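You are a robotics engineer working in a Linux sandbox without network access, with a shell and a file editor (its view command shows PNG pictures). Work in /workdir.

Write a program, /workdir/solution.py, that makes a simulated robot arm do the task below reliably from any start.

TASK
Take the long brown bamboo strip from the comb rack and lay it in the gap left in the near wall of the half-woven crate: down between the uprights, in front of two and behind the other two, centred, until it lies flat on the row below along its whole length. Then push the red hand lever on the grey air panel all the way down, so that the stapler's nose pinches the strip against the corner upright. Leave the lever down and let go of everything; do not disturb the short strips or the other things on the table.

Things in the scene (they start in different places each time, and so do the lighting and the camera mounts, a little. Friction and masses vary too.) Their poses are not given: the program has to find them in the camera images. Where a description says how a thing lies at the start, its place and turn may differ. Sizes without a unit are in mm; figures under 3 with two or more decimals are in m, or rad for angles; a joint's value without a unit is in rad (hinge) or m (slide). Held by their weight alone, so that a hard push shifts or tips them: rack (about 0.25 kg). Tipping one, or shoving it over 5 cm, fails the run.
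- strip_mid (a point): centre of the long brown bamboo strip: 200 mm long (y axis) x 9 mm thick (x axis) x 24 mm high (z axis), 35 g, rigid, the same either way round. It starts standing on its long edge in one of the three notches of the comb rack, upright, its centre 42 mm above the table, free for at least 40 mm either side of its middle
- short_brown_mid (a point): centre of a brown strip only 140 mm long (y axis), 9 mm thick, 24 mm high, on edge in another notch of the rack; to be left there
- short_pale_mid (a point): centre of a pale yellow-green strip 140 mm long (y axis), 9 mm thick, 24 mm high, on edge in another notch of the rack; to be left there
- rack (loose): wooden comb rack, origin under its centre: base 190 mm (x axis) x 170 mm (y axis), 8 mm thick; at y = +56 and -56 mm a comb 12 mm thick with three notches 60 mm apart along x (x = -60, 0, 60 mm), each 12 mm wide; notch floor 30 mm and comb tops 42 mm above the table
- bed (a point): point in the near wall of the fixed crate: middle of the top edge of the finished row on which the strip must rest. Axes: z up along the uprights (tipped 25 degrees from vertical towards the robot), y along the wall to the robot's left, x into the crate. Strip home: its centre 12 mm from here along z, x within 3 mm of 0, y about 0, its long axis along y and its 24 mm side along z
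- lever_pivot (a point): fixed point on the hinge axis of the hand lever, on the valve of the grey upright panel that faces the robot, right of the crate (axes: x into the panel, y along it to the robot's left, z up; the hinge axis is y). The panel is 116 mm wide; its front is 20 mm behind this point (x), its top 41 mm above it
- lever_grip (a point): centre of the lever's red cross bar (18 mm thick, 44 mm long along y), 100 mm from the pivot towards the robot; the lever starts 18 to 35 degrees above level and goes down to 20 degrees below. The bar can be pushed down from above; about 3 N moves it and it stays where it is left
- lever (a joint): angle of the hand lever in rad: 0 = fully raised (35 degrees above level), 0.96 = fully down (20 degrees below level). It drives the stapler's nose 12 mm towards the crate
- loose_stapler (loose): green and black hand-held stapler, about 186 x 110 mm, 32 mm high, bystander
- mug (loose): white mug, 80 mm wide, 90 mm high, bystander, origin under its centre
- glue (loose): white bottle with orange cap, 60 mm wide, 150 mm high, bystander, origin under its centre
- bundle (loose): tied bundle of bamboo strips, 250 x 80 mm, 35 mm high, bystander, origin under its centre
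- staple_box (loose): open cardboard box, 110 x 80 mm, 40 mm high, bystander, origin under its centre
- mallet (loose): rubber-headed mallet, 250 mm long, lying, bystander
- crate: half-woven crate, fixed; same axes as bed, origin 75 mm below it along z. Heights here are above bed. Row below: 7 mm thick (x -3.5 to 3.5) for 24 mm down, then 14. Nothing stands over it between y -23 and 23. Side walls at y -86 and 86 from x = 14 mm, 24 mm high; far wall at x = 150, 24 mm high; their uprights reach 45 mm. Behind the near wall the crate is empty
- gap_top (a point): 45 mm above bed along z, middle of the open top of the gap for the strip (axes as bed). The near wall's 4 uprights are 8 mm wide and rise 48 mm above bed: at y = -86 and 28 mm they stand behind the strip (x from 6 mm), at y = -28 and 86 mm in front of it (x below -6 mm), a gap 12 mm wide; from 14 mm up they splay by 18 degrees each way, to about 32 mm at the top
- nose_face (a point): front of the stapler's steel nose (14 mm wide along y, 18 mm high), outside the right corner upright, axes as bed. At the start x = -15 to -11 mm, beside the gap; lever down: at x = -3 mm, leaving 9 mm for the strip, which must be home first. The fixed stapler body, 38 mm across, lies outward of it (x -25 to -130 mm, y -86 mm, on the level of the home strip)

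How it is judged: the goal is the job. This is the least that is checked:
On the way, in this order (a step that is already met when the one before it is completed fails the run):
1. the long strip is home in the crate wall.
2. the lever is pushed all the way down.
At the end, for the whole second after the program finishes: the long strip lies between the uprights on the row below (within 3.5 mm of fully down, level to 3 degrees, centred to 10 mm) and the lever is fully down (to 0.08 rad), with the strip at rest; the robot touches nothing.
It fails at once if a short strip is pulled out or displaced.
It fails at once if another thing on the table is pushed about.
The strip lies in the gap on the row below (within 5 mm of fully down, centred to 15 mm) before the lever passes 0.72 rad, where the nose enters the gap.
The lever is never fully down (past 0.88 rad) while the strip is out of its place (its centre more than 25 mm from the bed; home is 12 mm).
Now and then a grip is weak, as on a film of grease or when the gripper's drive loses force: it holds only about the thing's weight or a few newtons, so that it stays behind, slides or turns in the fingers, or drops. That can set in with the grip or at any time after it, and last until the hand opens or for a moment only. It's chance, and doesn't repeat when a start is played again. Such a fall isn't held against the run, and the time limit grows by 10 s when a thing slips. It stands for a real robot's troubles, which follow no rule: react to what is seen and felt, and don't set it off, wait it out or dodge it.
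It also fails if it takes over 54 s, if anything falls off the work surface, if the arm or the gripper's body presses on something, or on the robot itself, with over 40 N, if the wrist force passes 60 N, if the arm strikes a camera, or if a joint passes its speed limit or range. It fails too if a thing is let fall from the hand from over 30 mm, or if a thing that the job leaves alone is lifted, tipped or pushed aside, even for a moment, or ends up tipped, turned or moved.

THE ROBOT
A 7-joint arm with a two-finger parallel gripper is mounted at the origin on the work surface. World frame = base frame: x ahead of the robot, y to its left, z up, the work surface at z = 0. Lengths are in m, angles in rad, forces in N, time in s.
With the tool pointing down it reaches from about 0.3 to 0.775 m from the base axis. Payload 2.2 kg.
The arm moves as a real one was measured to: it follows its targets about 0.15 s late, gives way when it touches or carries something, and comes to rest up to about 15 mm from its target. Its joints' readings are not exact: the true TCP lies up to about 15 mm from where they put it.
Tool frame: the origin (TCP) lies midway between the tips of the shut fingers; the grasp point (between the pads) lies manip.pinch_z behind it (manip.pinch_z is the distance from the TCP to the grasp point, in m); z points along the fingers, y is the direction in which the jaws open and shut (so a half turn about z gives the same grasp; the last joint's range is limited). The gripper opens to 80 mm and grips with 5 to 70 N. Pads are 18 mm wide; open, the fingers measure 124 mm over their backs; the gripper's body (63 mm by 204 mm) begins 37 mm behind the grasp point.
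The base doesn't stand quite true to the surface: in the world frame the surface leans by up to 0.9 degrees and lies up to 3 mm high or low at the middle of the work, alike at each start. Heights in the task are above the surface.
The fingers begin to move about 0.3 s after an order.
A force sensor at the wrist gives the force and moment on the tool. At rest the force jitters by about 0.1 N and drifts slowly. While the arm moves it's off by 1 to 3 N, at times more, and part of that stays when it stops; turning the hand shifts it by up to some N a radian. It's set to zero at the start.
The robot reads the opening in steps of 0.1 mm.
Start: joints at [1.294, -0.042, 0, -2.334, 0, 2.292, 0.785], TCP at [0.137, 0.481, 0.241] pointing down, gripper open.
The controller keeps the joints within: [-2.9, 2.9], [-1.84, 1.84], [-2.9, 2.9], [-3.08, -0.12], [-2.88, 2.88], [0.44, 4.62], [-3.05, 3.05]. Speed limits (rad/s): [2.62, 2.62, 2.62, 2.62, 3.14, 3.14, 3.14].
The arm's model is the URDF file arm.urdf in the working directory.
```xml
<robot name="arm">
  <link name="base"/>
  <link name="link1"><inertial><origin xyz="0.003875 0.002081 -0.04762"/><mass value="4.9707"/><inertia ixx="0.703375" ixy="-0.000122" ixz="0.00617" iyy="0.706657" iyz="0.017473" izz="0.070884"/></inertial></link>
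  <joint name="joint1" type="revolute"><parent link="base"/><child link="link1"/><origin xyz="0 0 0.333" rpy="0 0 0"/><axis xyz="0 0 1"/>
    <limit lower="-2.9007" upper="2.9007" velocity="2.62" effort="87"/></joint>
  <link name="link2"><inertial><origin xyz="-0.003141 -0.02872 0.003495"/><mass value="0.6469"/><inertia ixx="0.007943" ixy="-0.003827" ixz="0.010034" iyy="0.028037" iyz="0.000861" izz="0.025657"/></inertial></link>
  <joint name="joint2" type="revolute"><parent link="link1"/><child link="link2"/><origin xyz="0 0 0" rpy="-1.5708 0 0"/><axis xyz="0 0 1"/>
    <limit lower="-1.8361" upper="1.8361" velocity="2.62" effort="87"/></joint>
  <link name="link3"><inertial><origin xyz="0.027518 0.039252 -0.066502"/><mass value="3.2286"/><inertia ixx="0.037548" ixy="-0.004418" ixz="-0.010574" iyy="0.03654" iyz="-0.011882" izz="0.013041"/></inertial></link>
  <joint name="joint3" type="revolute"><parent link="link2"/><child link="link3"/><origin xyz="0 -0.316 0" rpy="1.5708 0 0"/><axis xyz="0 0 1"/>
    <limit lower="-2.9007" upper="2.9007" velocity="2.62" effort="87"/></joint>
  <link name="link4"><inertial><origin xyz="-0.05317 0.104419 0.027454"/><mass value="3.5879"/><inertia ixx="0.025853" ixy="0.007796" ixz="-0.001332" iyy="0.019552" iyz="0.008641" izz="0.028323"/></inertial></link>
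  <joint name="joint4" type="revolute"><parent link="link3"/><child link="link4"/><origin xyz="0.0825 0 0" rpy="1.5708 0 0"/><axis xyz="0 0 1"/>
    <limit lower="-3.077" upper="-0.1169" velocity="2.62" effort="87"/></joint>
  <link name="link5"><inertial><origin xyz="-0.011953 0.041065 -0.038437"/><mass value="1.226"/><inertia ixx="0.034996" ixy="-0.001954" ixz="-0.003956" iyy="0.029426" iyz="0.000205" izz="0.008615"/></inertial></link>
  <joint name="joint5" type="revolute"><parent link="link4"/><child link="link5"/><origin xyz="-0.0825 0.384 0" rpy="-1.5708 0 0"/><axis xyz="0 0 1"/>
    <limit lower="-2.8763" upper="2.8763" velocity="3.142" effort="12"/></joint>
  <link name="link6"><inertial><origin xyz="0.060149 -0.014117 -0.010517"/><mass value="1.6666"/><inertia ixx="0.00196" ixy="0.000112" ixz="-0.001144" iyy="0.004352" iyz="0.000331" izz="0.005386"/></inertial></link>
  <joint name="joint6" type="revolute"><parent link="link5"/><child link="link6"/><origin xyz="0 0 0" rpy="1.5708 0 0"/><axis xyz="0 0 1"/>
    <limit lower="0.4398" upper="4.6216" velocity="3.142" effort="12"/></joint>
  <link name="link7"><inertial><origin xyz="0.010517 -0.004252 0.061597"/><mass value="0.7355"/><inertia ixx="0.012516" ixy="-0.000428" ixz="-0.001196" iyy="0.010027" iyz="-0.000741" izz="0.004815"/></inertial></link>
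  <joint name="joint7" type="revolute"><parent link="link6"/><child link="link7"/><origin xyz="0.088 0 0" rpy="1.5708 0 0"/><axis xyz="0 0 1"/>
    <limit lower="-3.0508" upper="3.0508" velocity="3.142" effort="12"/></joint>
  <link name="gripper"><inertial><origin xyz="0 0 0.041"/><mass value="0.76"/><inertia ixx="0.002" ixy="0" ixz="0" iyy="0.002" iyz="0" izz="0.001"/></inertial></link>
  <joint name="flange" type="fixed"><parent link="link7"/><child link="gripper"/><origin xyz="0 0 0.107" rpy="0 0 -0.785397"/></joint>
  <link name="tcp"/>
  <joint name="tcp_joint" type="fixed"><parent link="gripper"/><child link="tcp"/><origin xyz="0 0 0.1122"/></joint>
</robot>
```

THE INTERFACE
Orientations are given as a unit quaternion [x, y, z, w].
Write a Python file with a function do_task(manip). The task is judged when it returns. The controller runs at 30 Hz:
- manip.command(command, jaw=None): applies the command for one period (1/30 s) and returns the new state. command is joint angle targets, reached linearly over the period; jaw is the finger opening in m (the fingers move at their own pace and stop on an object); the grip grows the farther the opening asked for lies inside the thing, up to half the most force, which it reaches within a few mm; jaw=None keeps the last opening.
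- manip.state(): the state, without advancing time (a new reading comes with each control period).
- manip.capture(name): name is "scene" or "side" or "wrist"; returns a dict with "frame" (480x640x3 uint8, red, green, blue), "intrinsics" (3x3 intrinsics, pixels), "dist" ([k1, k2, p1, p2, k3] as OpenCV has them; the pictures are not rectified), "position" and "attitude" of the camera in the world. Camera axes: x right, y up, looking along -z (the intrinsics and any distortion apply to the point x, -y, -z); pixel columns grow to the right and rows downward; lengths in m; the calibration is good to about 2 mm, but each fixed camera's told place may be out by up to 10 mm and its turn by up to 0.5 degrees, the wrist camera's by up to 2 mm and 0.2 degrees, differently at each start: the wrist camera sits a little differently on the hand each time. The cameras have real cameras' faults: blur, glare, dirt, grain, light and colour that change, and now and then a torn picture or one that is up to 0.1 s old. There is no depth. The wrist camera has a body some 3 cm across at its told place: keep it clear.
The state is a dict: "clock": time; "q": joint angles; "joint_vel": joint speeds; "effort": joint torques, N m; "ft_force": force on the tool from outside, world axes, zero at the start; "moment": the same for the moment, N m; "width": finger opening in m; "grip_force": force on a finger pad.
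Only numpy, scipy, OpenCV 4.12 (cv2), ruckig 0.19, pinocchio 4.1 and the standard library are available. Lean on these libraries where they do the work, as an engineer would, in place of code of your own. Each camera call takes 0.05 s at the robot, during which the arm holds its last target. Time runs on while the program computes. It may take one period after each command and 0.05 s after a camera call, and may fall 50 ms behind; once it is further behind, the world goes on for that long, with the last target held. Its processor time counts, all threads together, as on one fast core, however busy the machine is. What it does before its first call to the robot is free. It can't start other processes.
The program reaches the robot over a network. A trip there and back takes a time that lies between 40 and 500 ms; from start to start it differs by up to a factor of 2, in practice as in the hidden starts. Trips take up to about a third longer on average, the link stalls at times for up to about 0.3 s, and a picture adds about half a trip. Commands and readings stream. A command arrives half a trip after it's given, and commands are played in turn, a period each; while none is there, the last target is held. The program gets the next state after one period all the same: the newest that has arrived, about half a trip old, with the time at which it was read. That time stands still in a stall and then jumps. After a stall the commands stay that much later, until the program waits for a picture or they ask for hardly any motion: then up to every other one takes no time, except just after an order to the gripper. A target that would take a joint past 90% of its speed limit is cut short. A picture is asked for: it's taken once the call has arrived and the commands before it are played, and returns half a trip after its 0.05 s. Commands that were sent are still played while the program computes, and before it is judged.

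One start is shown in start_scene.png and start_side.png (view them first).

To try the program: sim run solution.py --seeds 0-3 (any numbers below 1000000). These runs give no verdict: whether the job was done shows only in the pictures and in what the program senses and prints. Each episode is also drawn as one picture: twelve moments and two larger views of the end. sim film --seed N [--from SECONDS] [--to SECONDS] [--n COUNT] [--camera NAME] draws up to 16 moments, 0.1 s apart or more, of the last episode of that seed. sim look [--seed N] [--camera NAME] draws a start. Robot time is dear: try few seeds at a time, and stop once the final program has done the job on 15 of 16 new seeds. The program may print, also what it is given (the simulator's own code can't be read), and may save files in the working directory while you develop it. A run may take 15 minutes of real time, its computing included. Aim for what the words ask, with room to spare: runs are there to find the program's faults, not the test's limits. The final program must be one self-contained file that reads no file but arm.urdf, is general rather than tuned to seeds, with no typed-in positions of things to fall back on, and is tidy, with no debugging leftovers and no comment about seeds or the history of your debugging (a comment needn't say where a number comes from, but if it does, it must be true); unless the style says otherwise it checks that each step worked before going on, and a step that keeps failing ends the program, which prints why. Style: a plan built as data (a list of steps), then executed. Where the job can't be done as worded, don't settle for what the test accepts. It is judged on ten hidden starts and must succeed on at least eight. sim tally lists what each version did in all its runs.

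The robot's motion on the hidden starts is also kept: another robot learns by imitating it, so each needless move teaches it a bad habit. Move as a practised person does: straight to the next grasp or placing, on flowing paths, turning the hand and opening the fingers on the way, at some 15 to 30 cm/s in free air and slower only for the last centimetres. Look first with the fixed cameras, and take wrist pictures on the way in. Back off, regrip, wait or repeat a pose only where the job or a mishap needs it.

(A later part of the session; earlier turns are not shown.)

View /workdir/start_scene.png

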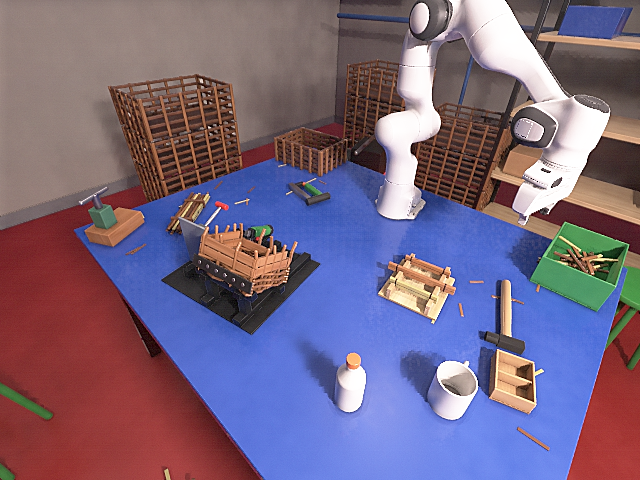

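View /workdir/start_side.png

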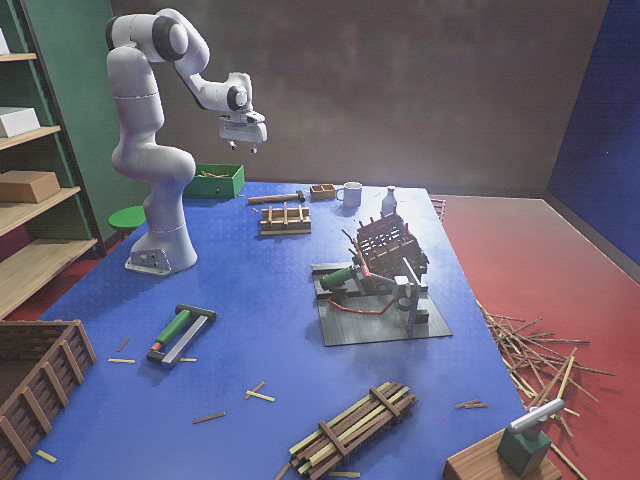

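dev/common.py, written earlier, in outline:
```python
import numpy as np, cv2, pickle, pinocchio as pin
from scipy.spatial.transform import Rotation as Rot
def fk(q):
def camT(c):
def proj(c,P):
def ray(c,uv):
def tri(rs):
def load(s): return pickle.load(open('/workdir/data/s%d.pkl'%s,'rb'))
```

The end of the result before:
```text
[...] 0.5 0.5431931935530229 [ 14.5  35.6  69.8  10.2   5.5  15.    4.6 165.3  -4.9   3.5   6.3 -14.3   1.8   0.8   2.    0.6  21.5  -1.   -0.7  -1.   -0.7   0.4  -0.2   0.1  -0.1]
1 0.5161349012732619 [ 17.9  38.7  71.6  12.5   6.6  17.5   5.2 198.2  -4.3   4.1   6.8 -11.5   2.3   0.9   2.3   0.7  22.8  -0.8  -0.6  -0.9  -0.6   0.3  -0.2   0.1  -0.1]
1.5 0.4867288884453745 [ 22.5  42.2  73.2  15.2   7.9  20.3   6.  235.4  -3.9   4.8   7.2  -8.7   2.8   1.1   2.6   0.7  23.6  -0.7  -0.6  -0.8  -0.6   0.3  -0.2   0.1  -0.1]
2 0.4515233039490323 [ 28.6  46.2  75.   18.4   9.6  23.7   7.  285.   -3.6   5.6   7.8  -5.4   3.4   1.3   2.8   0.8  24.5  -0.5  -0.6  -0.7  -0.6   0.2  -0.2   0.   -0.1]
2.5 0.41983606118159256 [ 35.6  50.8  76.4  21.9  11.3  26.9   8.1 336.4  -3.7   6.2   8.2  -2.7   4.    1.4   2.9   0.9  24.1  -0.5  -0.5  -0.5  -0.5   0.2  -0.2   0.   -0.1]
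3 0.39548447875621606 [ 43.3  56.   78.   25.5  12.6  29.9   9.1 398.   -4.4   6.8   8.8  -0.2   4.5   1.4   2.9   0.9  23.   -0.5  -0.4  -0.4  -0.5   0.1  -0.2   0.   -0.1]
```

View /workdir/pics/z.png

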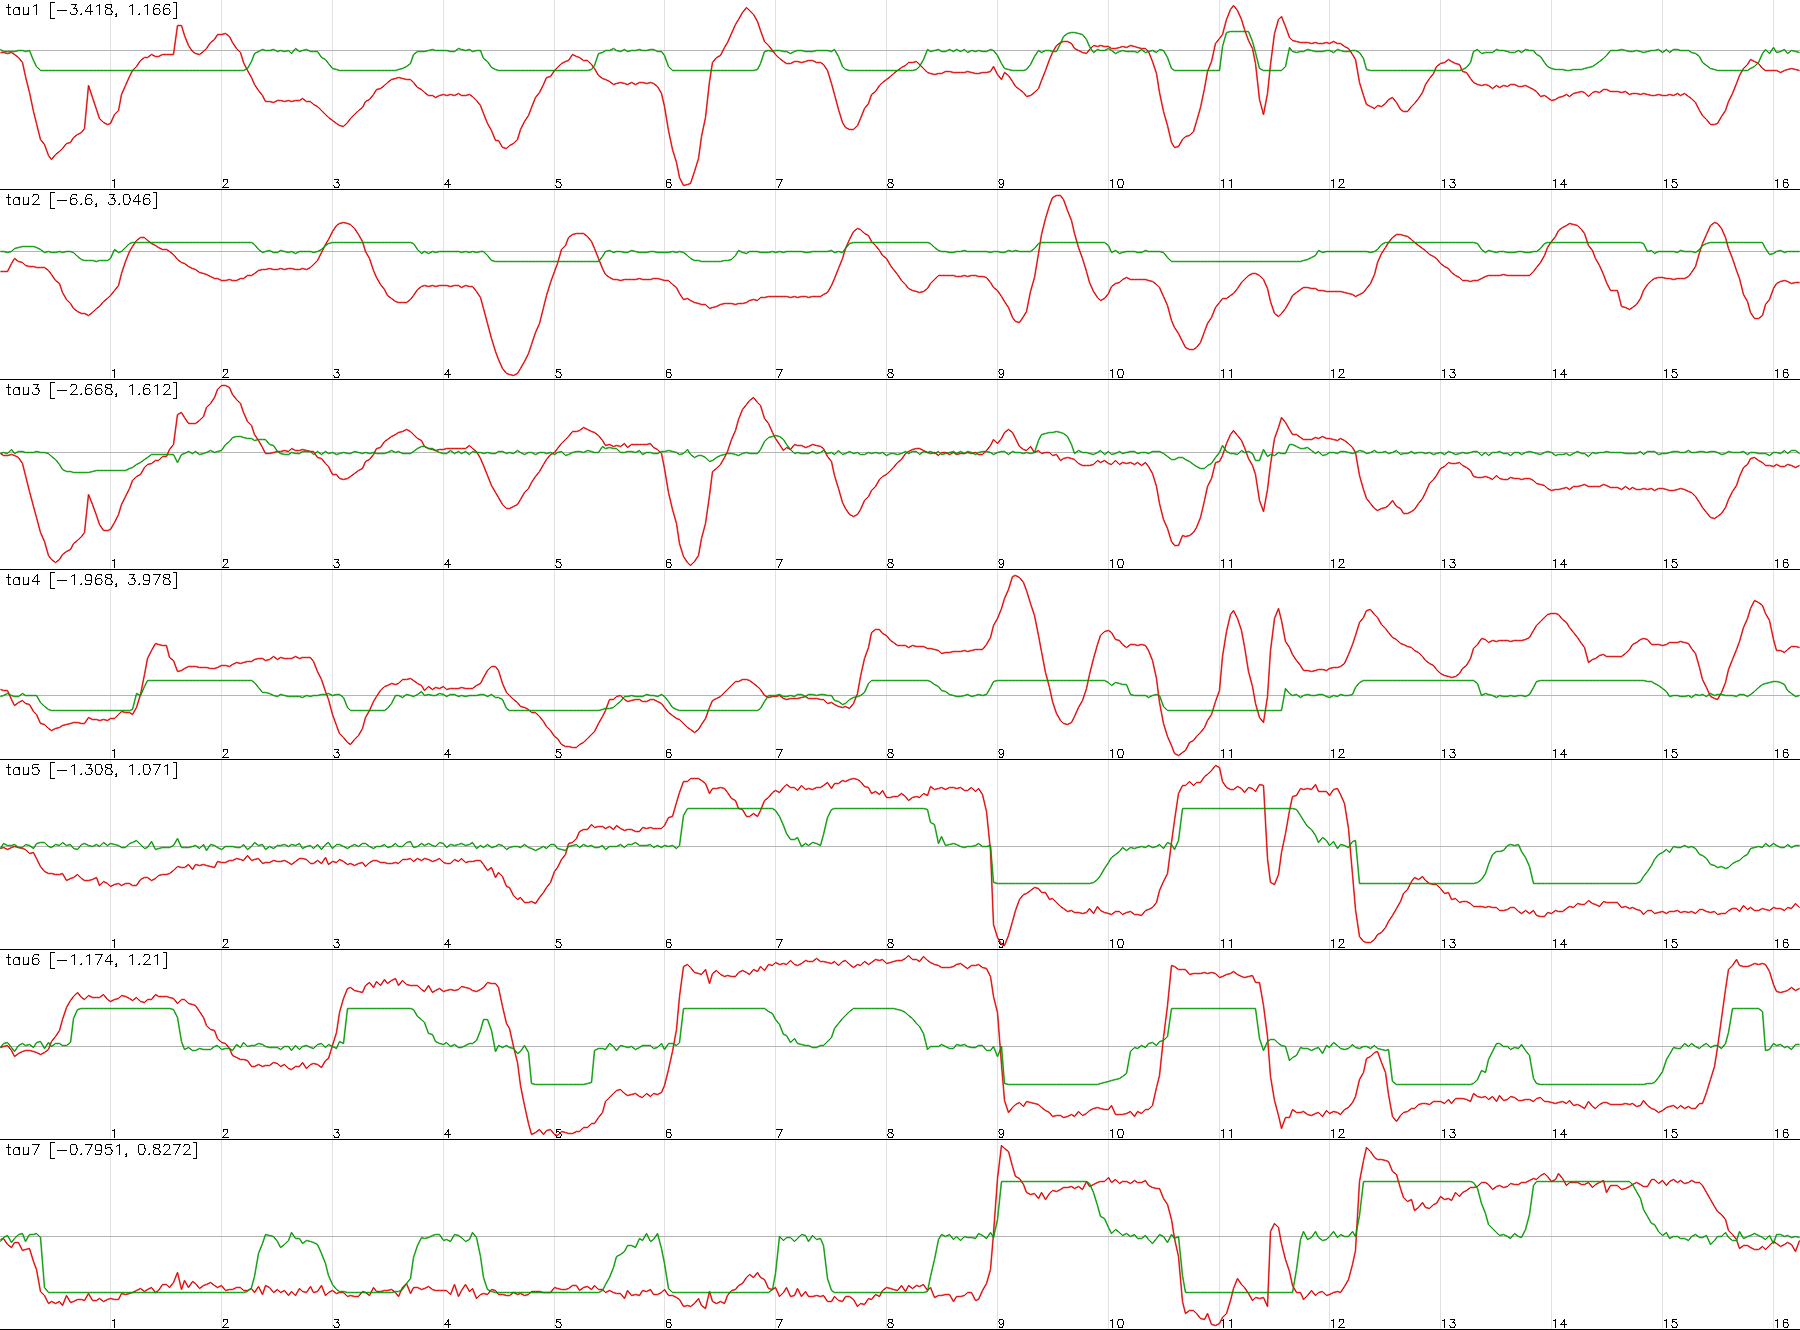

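```bash
cd /workdir/dev; cat > v7.py <<'E'
from common import *
from scipy.optimize import least_squares
log,pics=pickle.load(open('../data/ex1.pkl','rb'))
qc=np.array([l[0] for l in log]);q=np.array([l[1]['q'] for l in log]);t=np.array([l[1]['clock'] for l in log])
v=np.array([l[1]['joint_vel'] for l in log]);ef=np.array([l[1]['effort'] for l in log]);n=np.arange(len(t))
g=np.array([pin.computeGeneralizedGravity(M,D,x).copy() for x in q])
for fr in ('tcp','gripper'):
  for d in (2,2.5,3,3.5,4):
    qd=np.array([np.interp(n-d,n,qc[:,j]) for j in range(7)]).T
    A=[];b=[]
    for i in range(80,len(t)-1):
        if not(.02<t[i]-t[i-1]<.045) or 320<i<355:continue
        J=pin.computeFrameJacobian(M,D,q[i],M.getFrameId(fr),pin.LOCAL_WORLD_ALIGNED);e=qd[i]-q[i]
        a=J[:3].T@J[:3];r=J[3:].T@J[3:]
        A.append(np.c_[np.diag(e),a@e,r@e,-np.diag(v[i]),-a@v[i],-r@v[i],J[2]]);b.append(ef[i]-g[i])
    A=np.vstack(A);b=np.concatenate(b);x=np.linalg.lstsq(A,b,rcond=None)[0]
    x=least_squares(lambda x:A@x-b,x,lambda x:A,loss='soft_l1',f_scale=.05).x;print(fr,d,np.median(abs(A@x-b)).round(3),x.round(1))
a=np.gradient(v,axis=0)*30
r=ef-np.array([pin.rnea(M,D,*x).copy() for x in zip(q,v,a)])
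Jz=np.array([pin.computeFrameJacobian(M,D,x,M.getFrameId('gripper'),pin.LOCAL_WORLD_ALIGNED)[2] for x in q])
for j in range(7):
    m=abs(v[:,j])>.012;A=np.c_[np.sign(v[:,j]),v[:,j],a[:,j],np.ones(len(v))][m];x=np.linalg.lstsq(A,r[m,j],rcond=None)[0];print(j,x,np.std(A@x-r[m,j]))
E
python3 v7.py
```

```text
tcp 2 0.166 [ 73.3  38.4   9.   32.6  27.5  22.5  12.1 369.8   6.2   8.9   7.3   2.5   6.2   3.6   2.9   1.6  28.5   0.4   0.7]
tcp 2.5 0.144 [ 74.7  44.3  13.   34.6  29.9  24.2  13.7 421.5   4.    8.5   7.9   1.8   6.3   3.5   2.6   1.6  27.5   0.3   0.5]
tcp 3 0.134 [ 76.1  50.4  17.5  37.4  31.1  26.1  15.5 473.9   1.1   8.6   8.5   0.    6.5   3.3   2.3   1.6  24.5  -0.    0.4]
tcp 3.5 0.135 [ 76.4  58.3  21.3  40.3  31.6  27.7  16.9 504.6  -1.5   8.3   9.2  -3.4   6.4   2.9   2.    1.5  18.2  -0.2   0.2]
tcp 4 0.16 [ 76.2  66.   23.8  38.1  31.2  28.2  18.  537.9  -3.4   7.9   9.7  -6.8   5.4   2.4   1.5   1.3  11.8  -0.3   0.1]
gripper 2 0.2 [ 73.2  22.9   1.   31.9  28.6  19.5   7.3 436.   17.3   8.2   4.8  11.3   6.7   3.6   2.6   1.   37.7   2.6   0.8]
gripper 2.5 0.148 [ 75.7  26.    4.9  35.   32.5  20.8   7.8 518.6  17.7   8.    5.4  11.5   7.    3.8   2.4   0.9  38.2   2.6   0.5]
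gripper 3 0.098 [ 76.   28.6  10.5  34.2  34.4  22.1   8.4 631.6  17.6   7.8   6.2  11.8   6.7   3.5   2.1   0.9  37.8   2.4   0.1]
gripper 3.5 0.066 [ 75.8  31.8  15.2  31.5  35.2  23.1   8.9 733.3  17.3   7.3   7.1   9.    6.1   3.1   1.7   0.9  33.5   2.3  -0.2]
gripper 4 0.08 [ 78.1  36.4  17.2  29.1  35.3  23.4   9.  810.5  17.4   7.2   8.    7.9   5.6   2.6   1.2   0.7  25.4   2.1  -0.4]
0 [ 0.8602 -0.6728  0.057  -0.2922] 0.16988224551406803
1 [ 1.0896  0.1389  0.2822 -1.6798] 0.2934851603123487
2 [ 0.582  -3.3532  0.1994 -0.3345] 0.1379370169310726
3 [ 1.0299 -0.2867  0.0678  0.6091] 0.26388246854341135
4 [ 0.7856 -0.045   0.0338 -0.042 ] 0.05731277966985835
5 [0.8523 0.0187 0.0238 0.0592] 0.1537062499688211
6 [ 0.4925 -0.0054  0.0355 -0.0131] 0.0367125539047739
```

```bash
cd /workdir/dev; cat > v8.py <<'E'
from common import *
log,pics=pickle.load(open('../data/ex1.pkl','rb'))
qc=np.array([l[0] for l in log]);q=np.array([l[1]['q'] for l in log]);t=np.array([l[1]['clock'] for l in log])
v=np.array([l[1]['joint_vel'] for l in log]);ef=np.array([l[1]['effort'] for l in log]);n=np.arange(len(t))
g=np.array([pin.computeGeneralizedGravity(M,D,x).copy() for x in q])
qd=np.array([np.interp(n-3.5,n,qc[:,j]) for j in range(7)]).T;tau=[]
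for i in n:
    J=pin.computeFrameJacobian(M,D,q[i],M.getFrameId('gripper'),pin.LOCAL_WORLD_ALIGNED)
    K=np.diag([40,30,50,25,35,25,10])+J.T@np.diag([750]*3+[15]*3)@J;Dm=np.diag([4,6,5,5,3,2,1])+J.T@np.diag([37]*3+[2]*3)@J
    tau.append(K@(qd[i]-q[i])-Dm@v[i])
tau=np.array(tau)
a=np.gradient(v,axis=0)*30
r=ef-np.array([pin.rnea(M,D,*x).copy() for x in zip(q,v,a)])
plot([('tau%d'%(j+1),n/30,[ef[:,j]-g[:,j],np.clip(tau[:,j],-5,5),r[:,j]]) for j in range(7)])
for s in range(8):print(load(s)['s']['q'],load(s)['s']['effort'],load(s)['s']['width'])
E
python3 v8.py
```

View /workdir/pics/z.png

```text
[ 1.2939 -0.0377  0.0001 -2.3336 -0.      2.2925  0.7854] [ -0.0813 -27.935   -0.0784  20.9634   0.4568   2.3379  -0.0256] 0.080484
[ 1.2939 -0.0377  0.0001 -2.3336 -0.      2.2926  0.7854] [ -0.0772 -27.9045  -0.0637  20.9997   0.484    2.3496  -0.0261] 0.080484
[ 1.2939 -0.0377  0.0001 -2.3336 -0.      2.2926  0.7854] [ -0.0819 -27.9325  -0.1093  20.9631   0.4651   2.34    -0.0586] 0.080484
[ 1.2939 -0.0377  0.0001 -2.3336  0.      2.2926  0.7854] [ -0.0509 -27.9195  -0.0934  20.9352   0.4644   2.3577  -0.0197] 0.080484
[ 1.2939 -0.0377  0.0001 -2.3336 -0.      2.2926  0.7854] [ -0.0709 -27.9572  -0.1045  20.9687   0.4505   2.3801  -0.066 ] 0.080484
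[ 1.2939 -0.0377  0.0001 -2.3336 -0.      2.2926  0.7854] [ -0.0582 -27.9646  -0.0766  20.9212   0.445    2.3324  -0.0131] 0.080484
[ 1.2939 -0.0377  0.0001 -2.3336 -0.      2.2926  0.7854] [ -0.0451 -27.9061  -0.0771  20.9689   0.4315   2.3556  -0.0474] 0.080484
[ 1.2939 -0.0377  0.0001 -2.3336 -0.      2.2926  0.7854] [ -0.0187 -27.9537  -0.1278  20.9971   0.4482   2.3051  -0.0233] 0.080484
```

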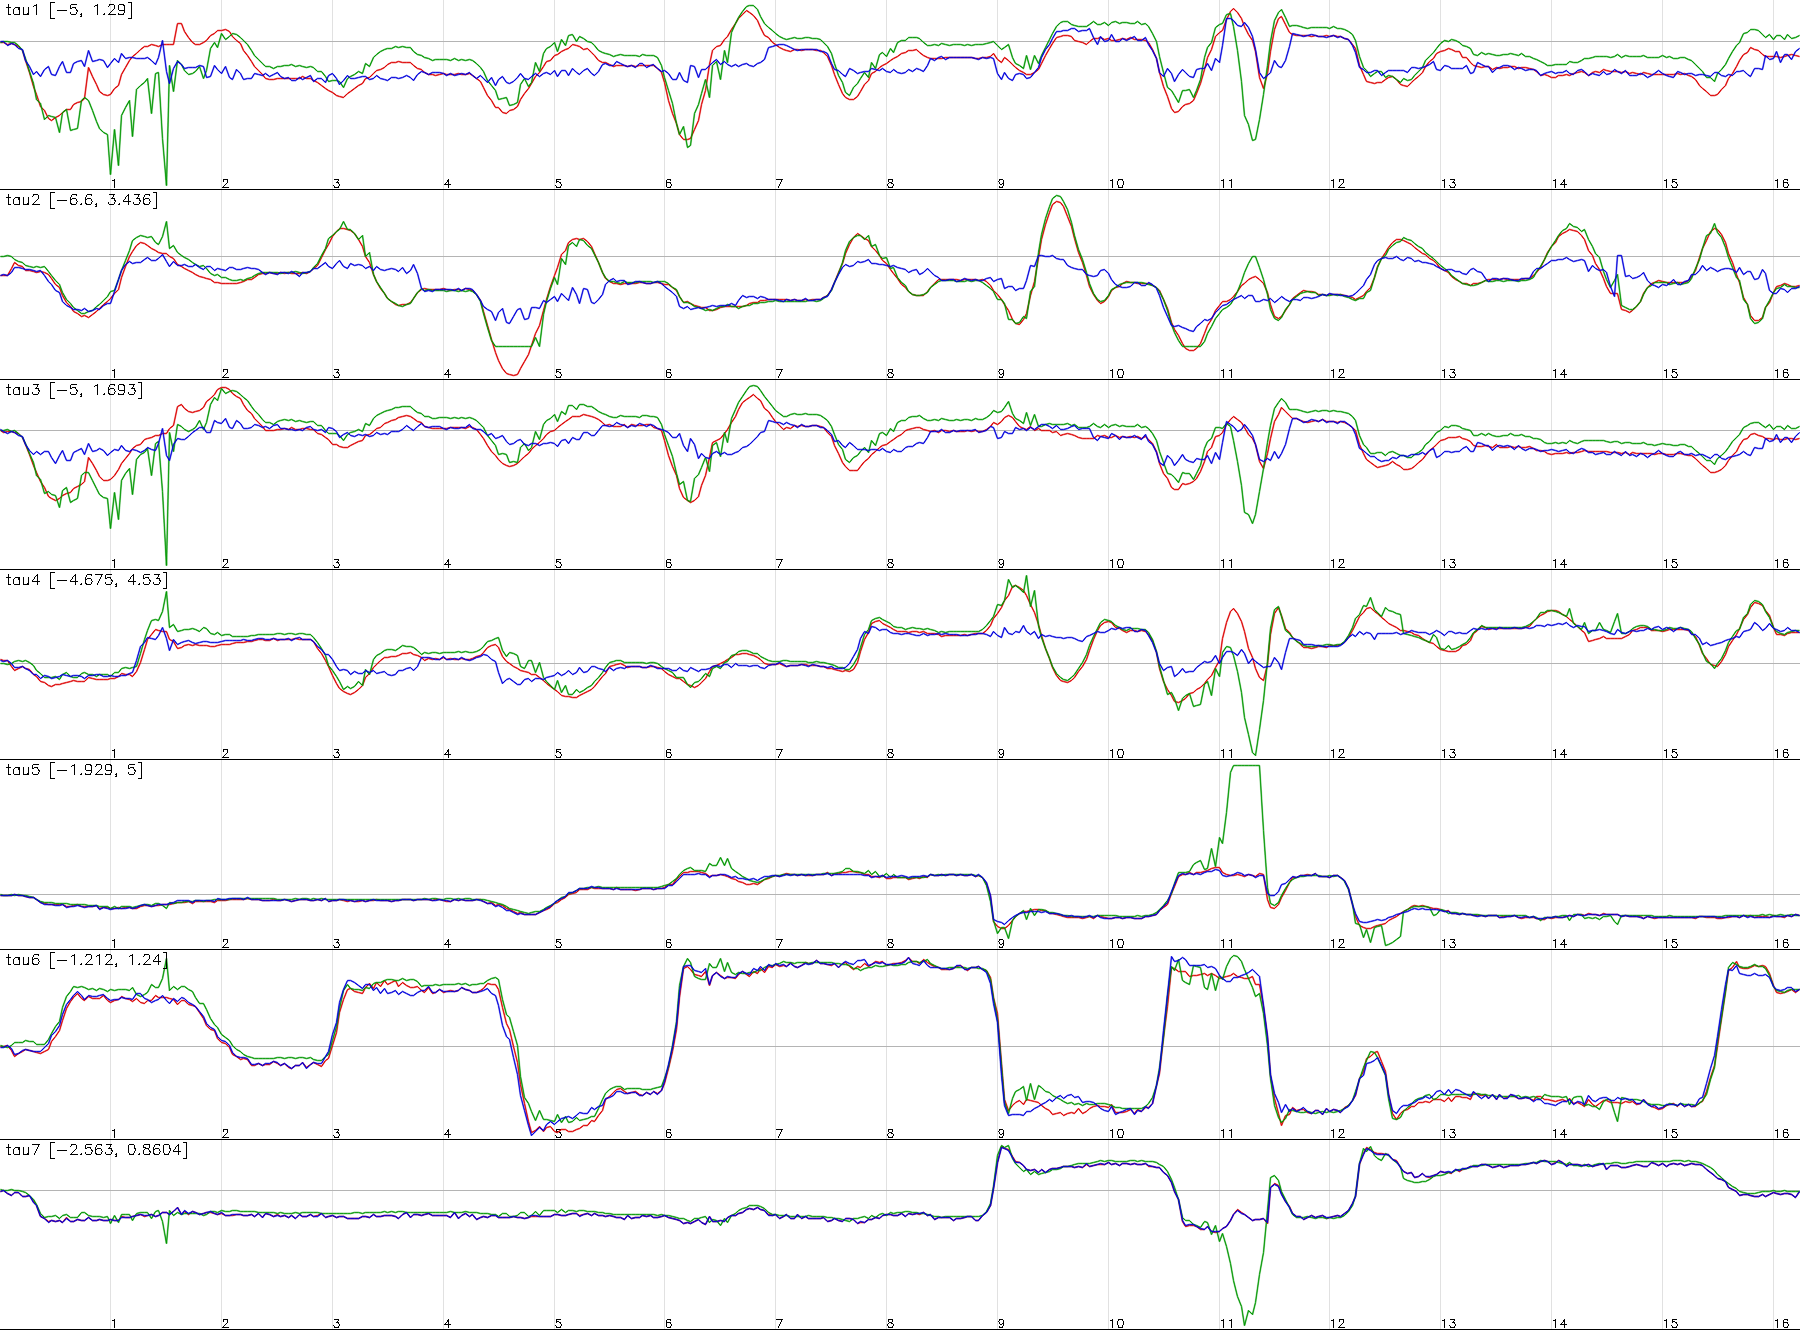

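```bash
cd /workdir/dev; cat > v9.py <<'E'
from common import *
from scipy.optimize import least_squares
log,pics=pickle.load(open('../data/ex1.pkl','rb'))
pts={'u86':[(310,703),(978,575),(1503,567)],'u28':[(394,820),(1094,753),(1571,688),(440,1138)],'u-28':[(315,912),(980,884),(1513,770),(366,1244),(965,1050)],'u-86':[(1572,870),(421,1320),(1040,1171),(1686,1055),(457,1491)],
'pl_nl':[(1448,282),(81,622),(676,521),(1417,532),(39,971)],'pl_fl':[(1812,256),(501,600),(1830,538)],'pl_nr':[(800,1314),(1482,1243),(211,1732)],
'pan_l':[(493,1326),(1171,1239),(1884,1177)],'pan_r':[(476,1433),(1828,1387)],'red':[(995,1364),(1615,1292)],'piv':[(418,1380),(1075,1303),(1750,1259),(531,1751)],
'rail1_tl':[(93,688),(688,607),(1413,583),(70,1052)],'rail1_tr':[(101,726),(700,657),(1417,612),(79,1100)],'rail2_tl':[(129,853),(737,823),(1431,727),(104,1254),(765,1076)],
'nose':[(320,935),(977,937),(1540,822),(348,1305),(968,1156),(1622,1052),(372,1499)],'s1':[(1603,882),(484,1302),(1077,1179),(1738,1066),(528,1502)],'s2':[(1663,888),(532,1292),(1148,1167),(1837,1051)],
'l1':[(1687,430),(451,694),(1184,560),(1612,562)],'l2':[(1753,453),(531,713),(1688,582)],'hose':[(985,1203),(1683,1149),(438,1629)]}
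obs=[];X=[]
for k,(n,l) in enumerate(pts.items()):
    o=[(int(v//480*3+u//640),(u%640,v%480)) for u,v in l];P=tri([ray(pics[i],uv) for i,uv in o]);X.append(P)
    obs+=[(k,i,uv) for i,uv in o]
    print(n,P,[np.round(proj(pics[i],P)[0]-uv,0).tolist() for i,uv in o])
X=np.array(X);N=len(X)
tips=np.array([[-1,.086],[1,.028],[-1,-.028],[1,-.086]])
def res(x):
    P=x[:N*3].reshape(-1,3);c=x[N*3:N*3+60].reshape(-1,6);b=x[-6:];r=[]
    for k,i,uv in obs:
        p0=np.array(pics[i]['position']);r+=list(proj(pics[i],Rot.from_rotvec(c[i,3:]).apply(P[k]-p0)+p0+c[i,:3])[0]-uv)
    R=Rot.from_euler('ZYX',b[3:]).as_matrix()
    return np.r_[r,(c/([.002]*3+[.005]*3)).ravel(),((P[:4]-b[:3])@R-np.c_[tips[:,0]*.0188,tips[:,1],[.047]*4]).ravel()/.0005,(b[4]+np.radians(25))/.001]
x=least_squares(res,np.r_[X.ravel(),np.zeros(60),.59,-.07,.1,.2,-.43,0],loss='soft_l1').x
b=x[-6:];print(b);print(x[N*3:N*3+60].reshape(-1,6)*1000)
for n,P in zip(pts,x[:N*3].reshape(-1,3)):print(n,(Rot.from_euler('Z',b[3]).inv().apply(P-b[:3])*1000).round(1),(Rot.from_euler('ZYX',b[3:]).inv().apply(P-b[:3])*1000).round(1))
cv2.imwrite('../pics/z.png',np.hstack([cv2.resize(pics[i]['frame'][40:480,x0:x0+220,::-1],None,fx=3,fy=3,interpolation=cv2.INTER_CUBIC) for i,x0 in ((4,280),(5,130),(6,260))]))
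E
python3 v9.py
```

View /workdir/pics/z.png

```text
u86 [ 0.5424 -0.0103  0.1454] [[-3.0, 2.0], [3.0, 6.0], [1.0, -5.0]]
u28 [ 0.5916 -0.0613  0.1607] [[-5.0, -1.0], [-6.0, 3.0], [4.0, -2.0], [6.0, 1.0]]
u-28 [ 0.5673 -0.1255  0.1446] [[-6.0, -4.0], [-6.0, -1.0], [0.0, -2.0], [8.0, 2.0], [4.0, 5.0]]
u-86 [ 0.6122 -0.1745  0.1623] [[-5.0, -6.0], [4.0, -2.0], [-2.0, 2.0], [2.0, 2.0], [5.0, 6.0]]
pl_nl [ 0.4423 -0.0102 -0.0074] [[-6.0, -3.0], [0.0, 1.0], [2.0, 6.0], [0.0, -4.0], [11.0, 6.0]]
pl_fl [0.7701 0.0651 0.0176] [[-5.0, 1.0], [0.0, 0.0], [6.0, -3.0]]
pl_nr [ 0.5197 -0.3651  0.009 ] [[-0.0, 1.0], [1.0, -1.0], [-0.0, 1.0]]
pan_l [ 0.7106 -0.2019  0.1733] [[3.0, -1.0], [-4.0, -0.0], [0.0, 3.0]]
pan_r [ 0.7378 -0.3185  0.1733] [[0.0, -1.0], [-1.0, 1.0]]
red [ 0.6075 -0.2804  0.1807] [[0.0, -0.0], [-0.0, 0.0]]
piv [ 0.6913 -0.2717  0.132 ] [[3.0, 0.0], [-5.0, -4.0], [3.0, 1.0], [-0.0, 4.0]]
rail1_tl [ 0.4496 -0.0488  0.0096] [[-4.0, -0.0], [1.0, 2.0], [1.0, -4.0], [4.0, 4.0]]
rail1_tr [ 0.4552 -0.0735  0.0093] [[-5.0, -2.0], [-0.0, 1.0], [1.0, -1.0], [4.0, 3.0]]
rail2_tl [ 0.4767 -0.1714  0.0116] [[-7.0, -4.0], [-2.0, -3.0], [-1.0, -4.0], [13.0, 6.0], [1.0, 5.0]]
nose [ 0.5913 -0.1791  0.1188] [[-8.0, 7.0], [-5.0, -5.0], [-0.0, 1.0], [4.0, -2.0], [1.0, -2.0], [6.0, -1.0], [6.0, 2.0]]
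s1 [ 0.63   -0.1685  0.1803] [[-6.0, 1.0], [-18.0, 14.0], [12.0, -3.0], [10.0, -10.0], [21.0, -16.0]]
s2 [ 0.6581 -0.154   0.1967] [[-9.0, 4.0], [-17.0, 4.0], [16.0, -2.0], [21.0, -15.0]]
l1 [0.5958 0.0061 0.1737] [[-5.0, -2.0], [-1.0, 3.0], [5.0, 6.0], [5.0, -6.0]]
l2 [0.6292 0.0055 0.19  ] [[-5.0, 0.0], [1.0, 3.0], [7.0, -4.0]]
hose [ 0.6623 -0.2411  0.0252] [[-0.0, 0.0], [1.0, 1.0], [-1.0, -2.0]]
[ 0.5953 -0.088   0.1142  0.2342 -0.4364 -0.0283]
[[ 0.      0.      0.      0.     -0.      0.    ]
 [ 0.      0.      0.     -0.      0.      0.    ]
 [ 2.4457  1.9712  3.495   1.9055 -6.7873 10.5515]
 [ 1.3063  2.5328  2.849  -1.7411 -1.8444  3.1773]
 [ 0.0404  2.6891  1.6205 -4.6087 -1.5867  0.7744]
 [ 2.3692 -0.8765  0.5483 -2.406  -0.7436  4.6658]
 [-3.9855 -0.1676 -1.959   4.849   4.7917 -5.1988]
 [-2.2423 -1.0987 -0.7044 -0.9318 -3.245  -1.4913]
 [ 0.2697 -1.936  -1.8963 -2.7191  8.274   0.618 ]
 [-1.6013 -1.521  -3.2545 -2.2995  0.2898  0.0532]]
u86 [-36.1  87.7  32.1] [-19.1  86.4  46.8]
u28 [-1.6 29.1 50.6] [19.9 27.8 47.4]
u-28 [-37.8 -26.5  35. ] [-19.4 -27.9  46.9]
u-86 [ -3.6 -84.9  52.8] [ 19.  -86.3  46.9]
pl_nl [-131.2  111.6 -115.6] [-167.7  112.9  -46.2]
pl_fl [198.6 107.6 -95.8] [ 139.5  112.4 -167.6]
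pl_nr [-135.9 -250.9 -105.1] [-167.5 -249.7  -44.9]
pan_l [  85.4 -133.8   64.1] [ 104.5 -134.4   18.2]
pan_r [  83.8 -249.8   66.6] [ 104.1 -250.4   17.9]
red [ -31.1 -188.4   67.5] [   0.4 -190.4   69. ]
piv [  50.7 -196.2   23.9] [  56.1 -196.1   -5.4]
rail1_tl [-131.5   73.   -93.1] [-158.5   73.8  -26.8]
rail1_tr [-131.8   48.3  -93.8] [-159.1   49.1  -27.9]
rail2_tl [-132.7  -48.1  -90.1] [-158.3  -47.4  -26.9]
nose [-25.9 -85.5   9.6] [-19.4 -86.1  17.2]
s1 [ 16.  -88.5  60. ] [ 39.9 -89.8  45.1]
s2 [ 48.6 -81.8  72.7] [ 74.7 -83.1  43. ]
l1 [18.3 91.  58.6] [41.3 89.7 47.9]
l2 [50.  83.  74.1] [76.7 81.6 48.3]
hose [  34.4 -165.4  -94.9] [  -9.  -162.5 -105.2]
```

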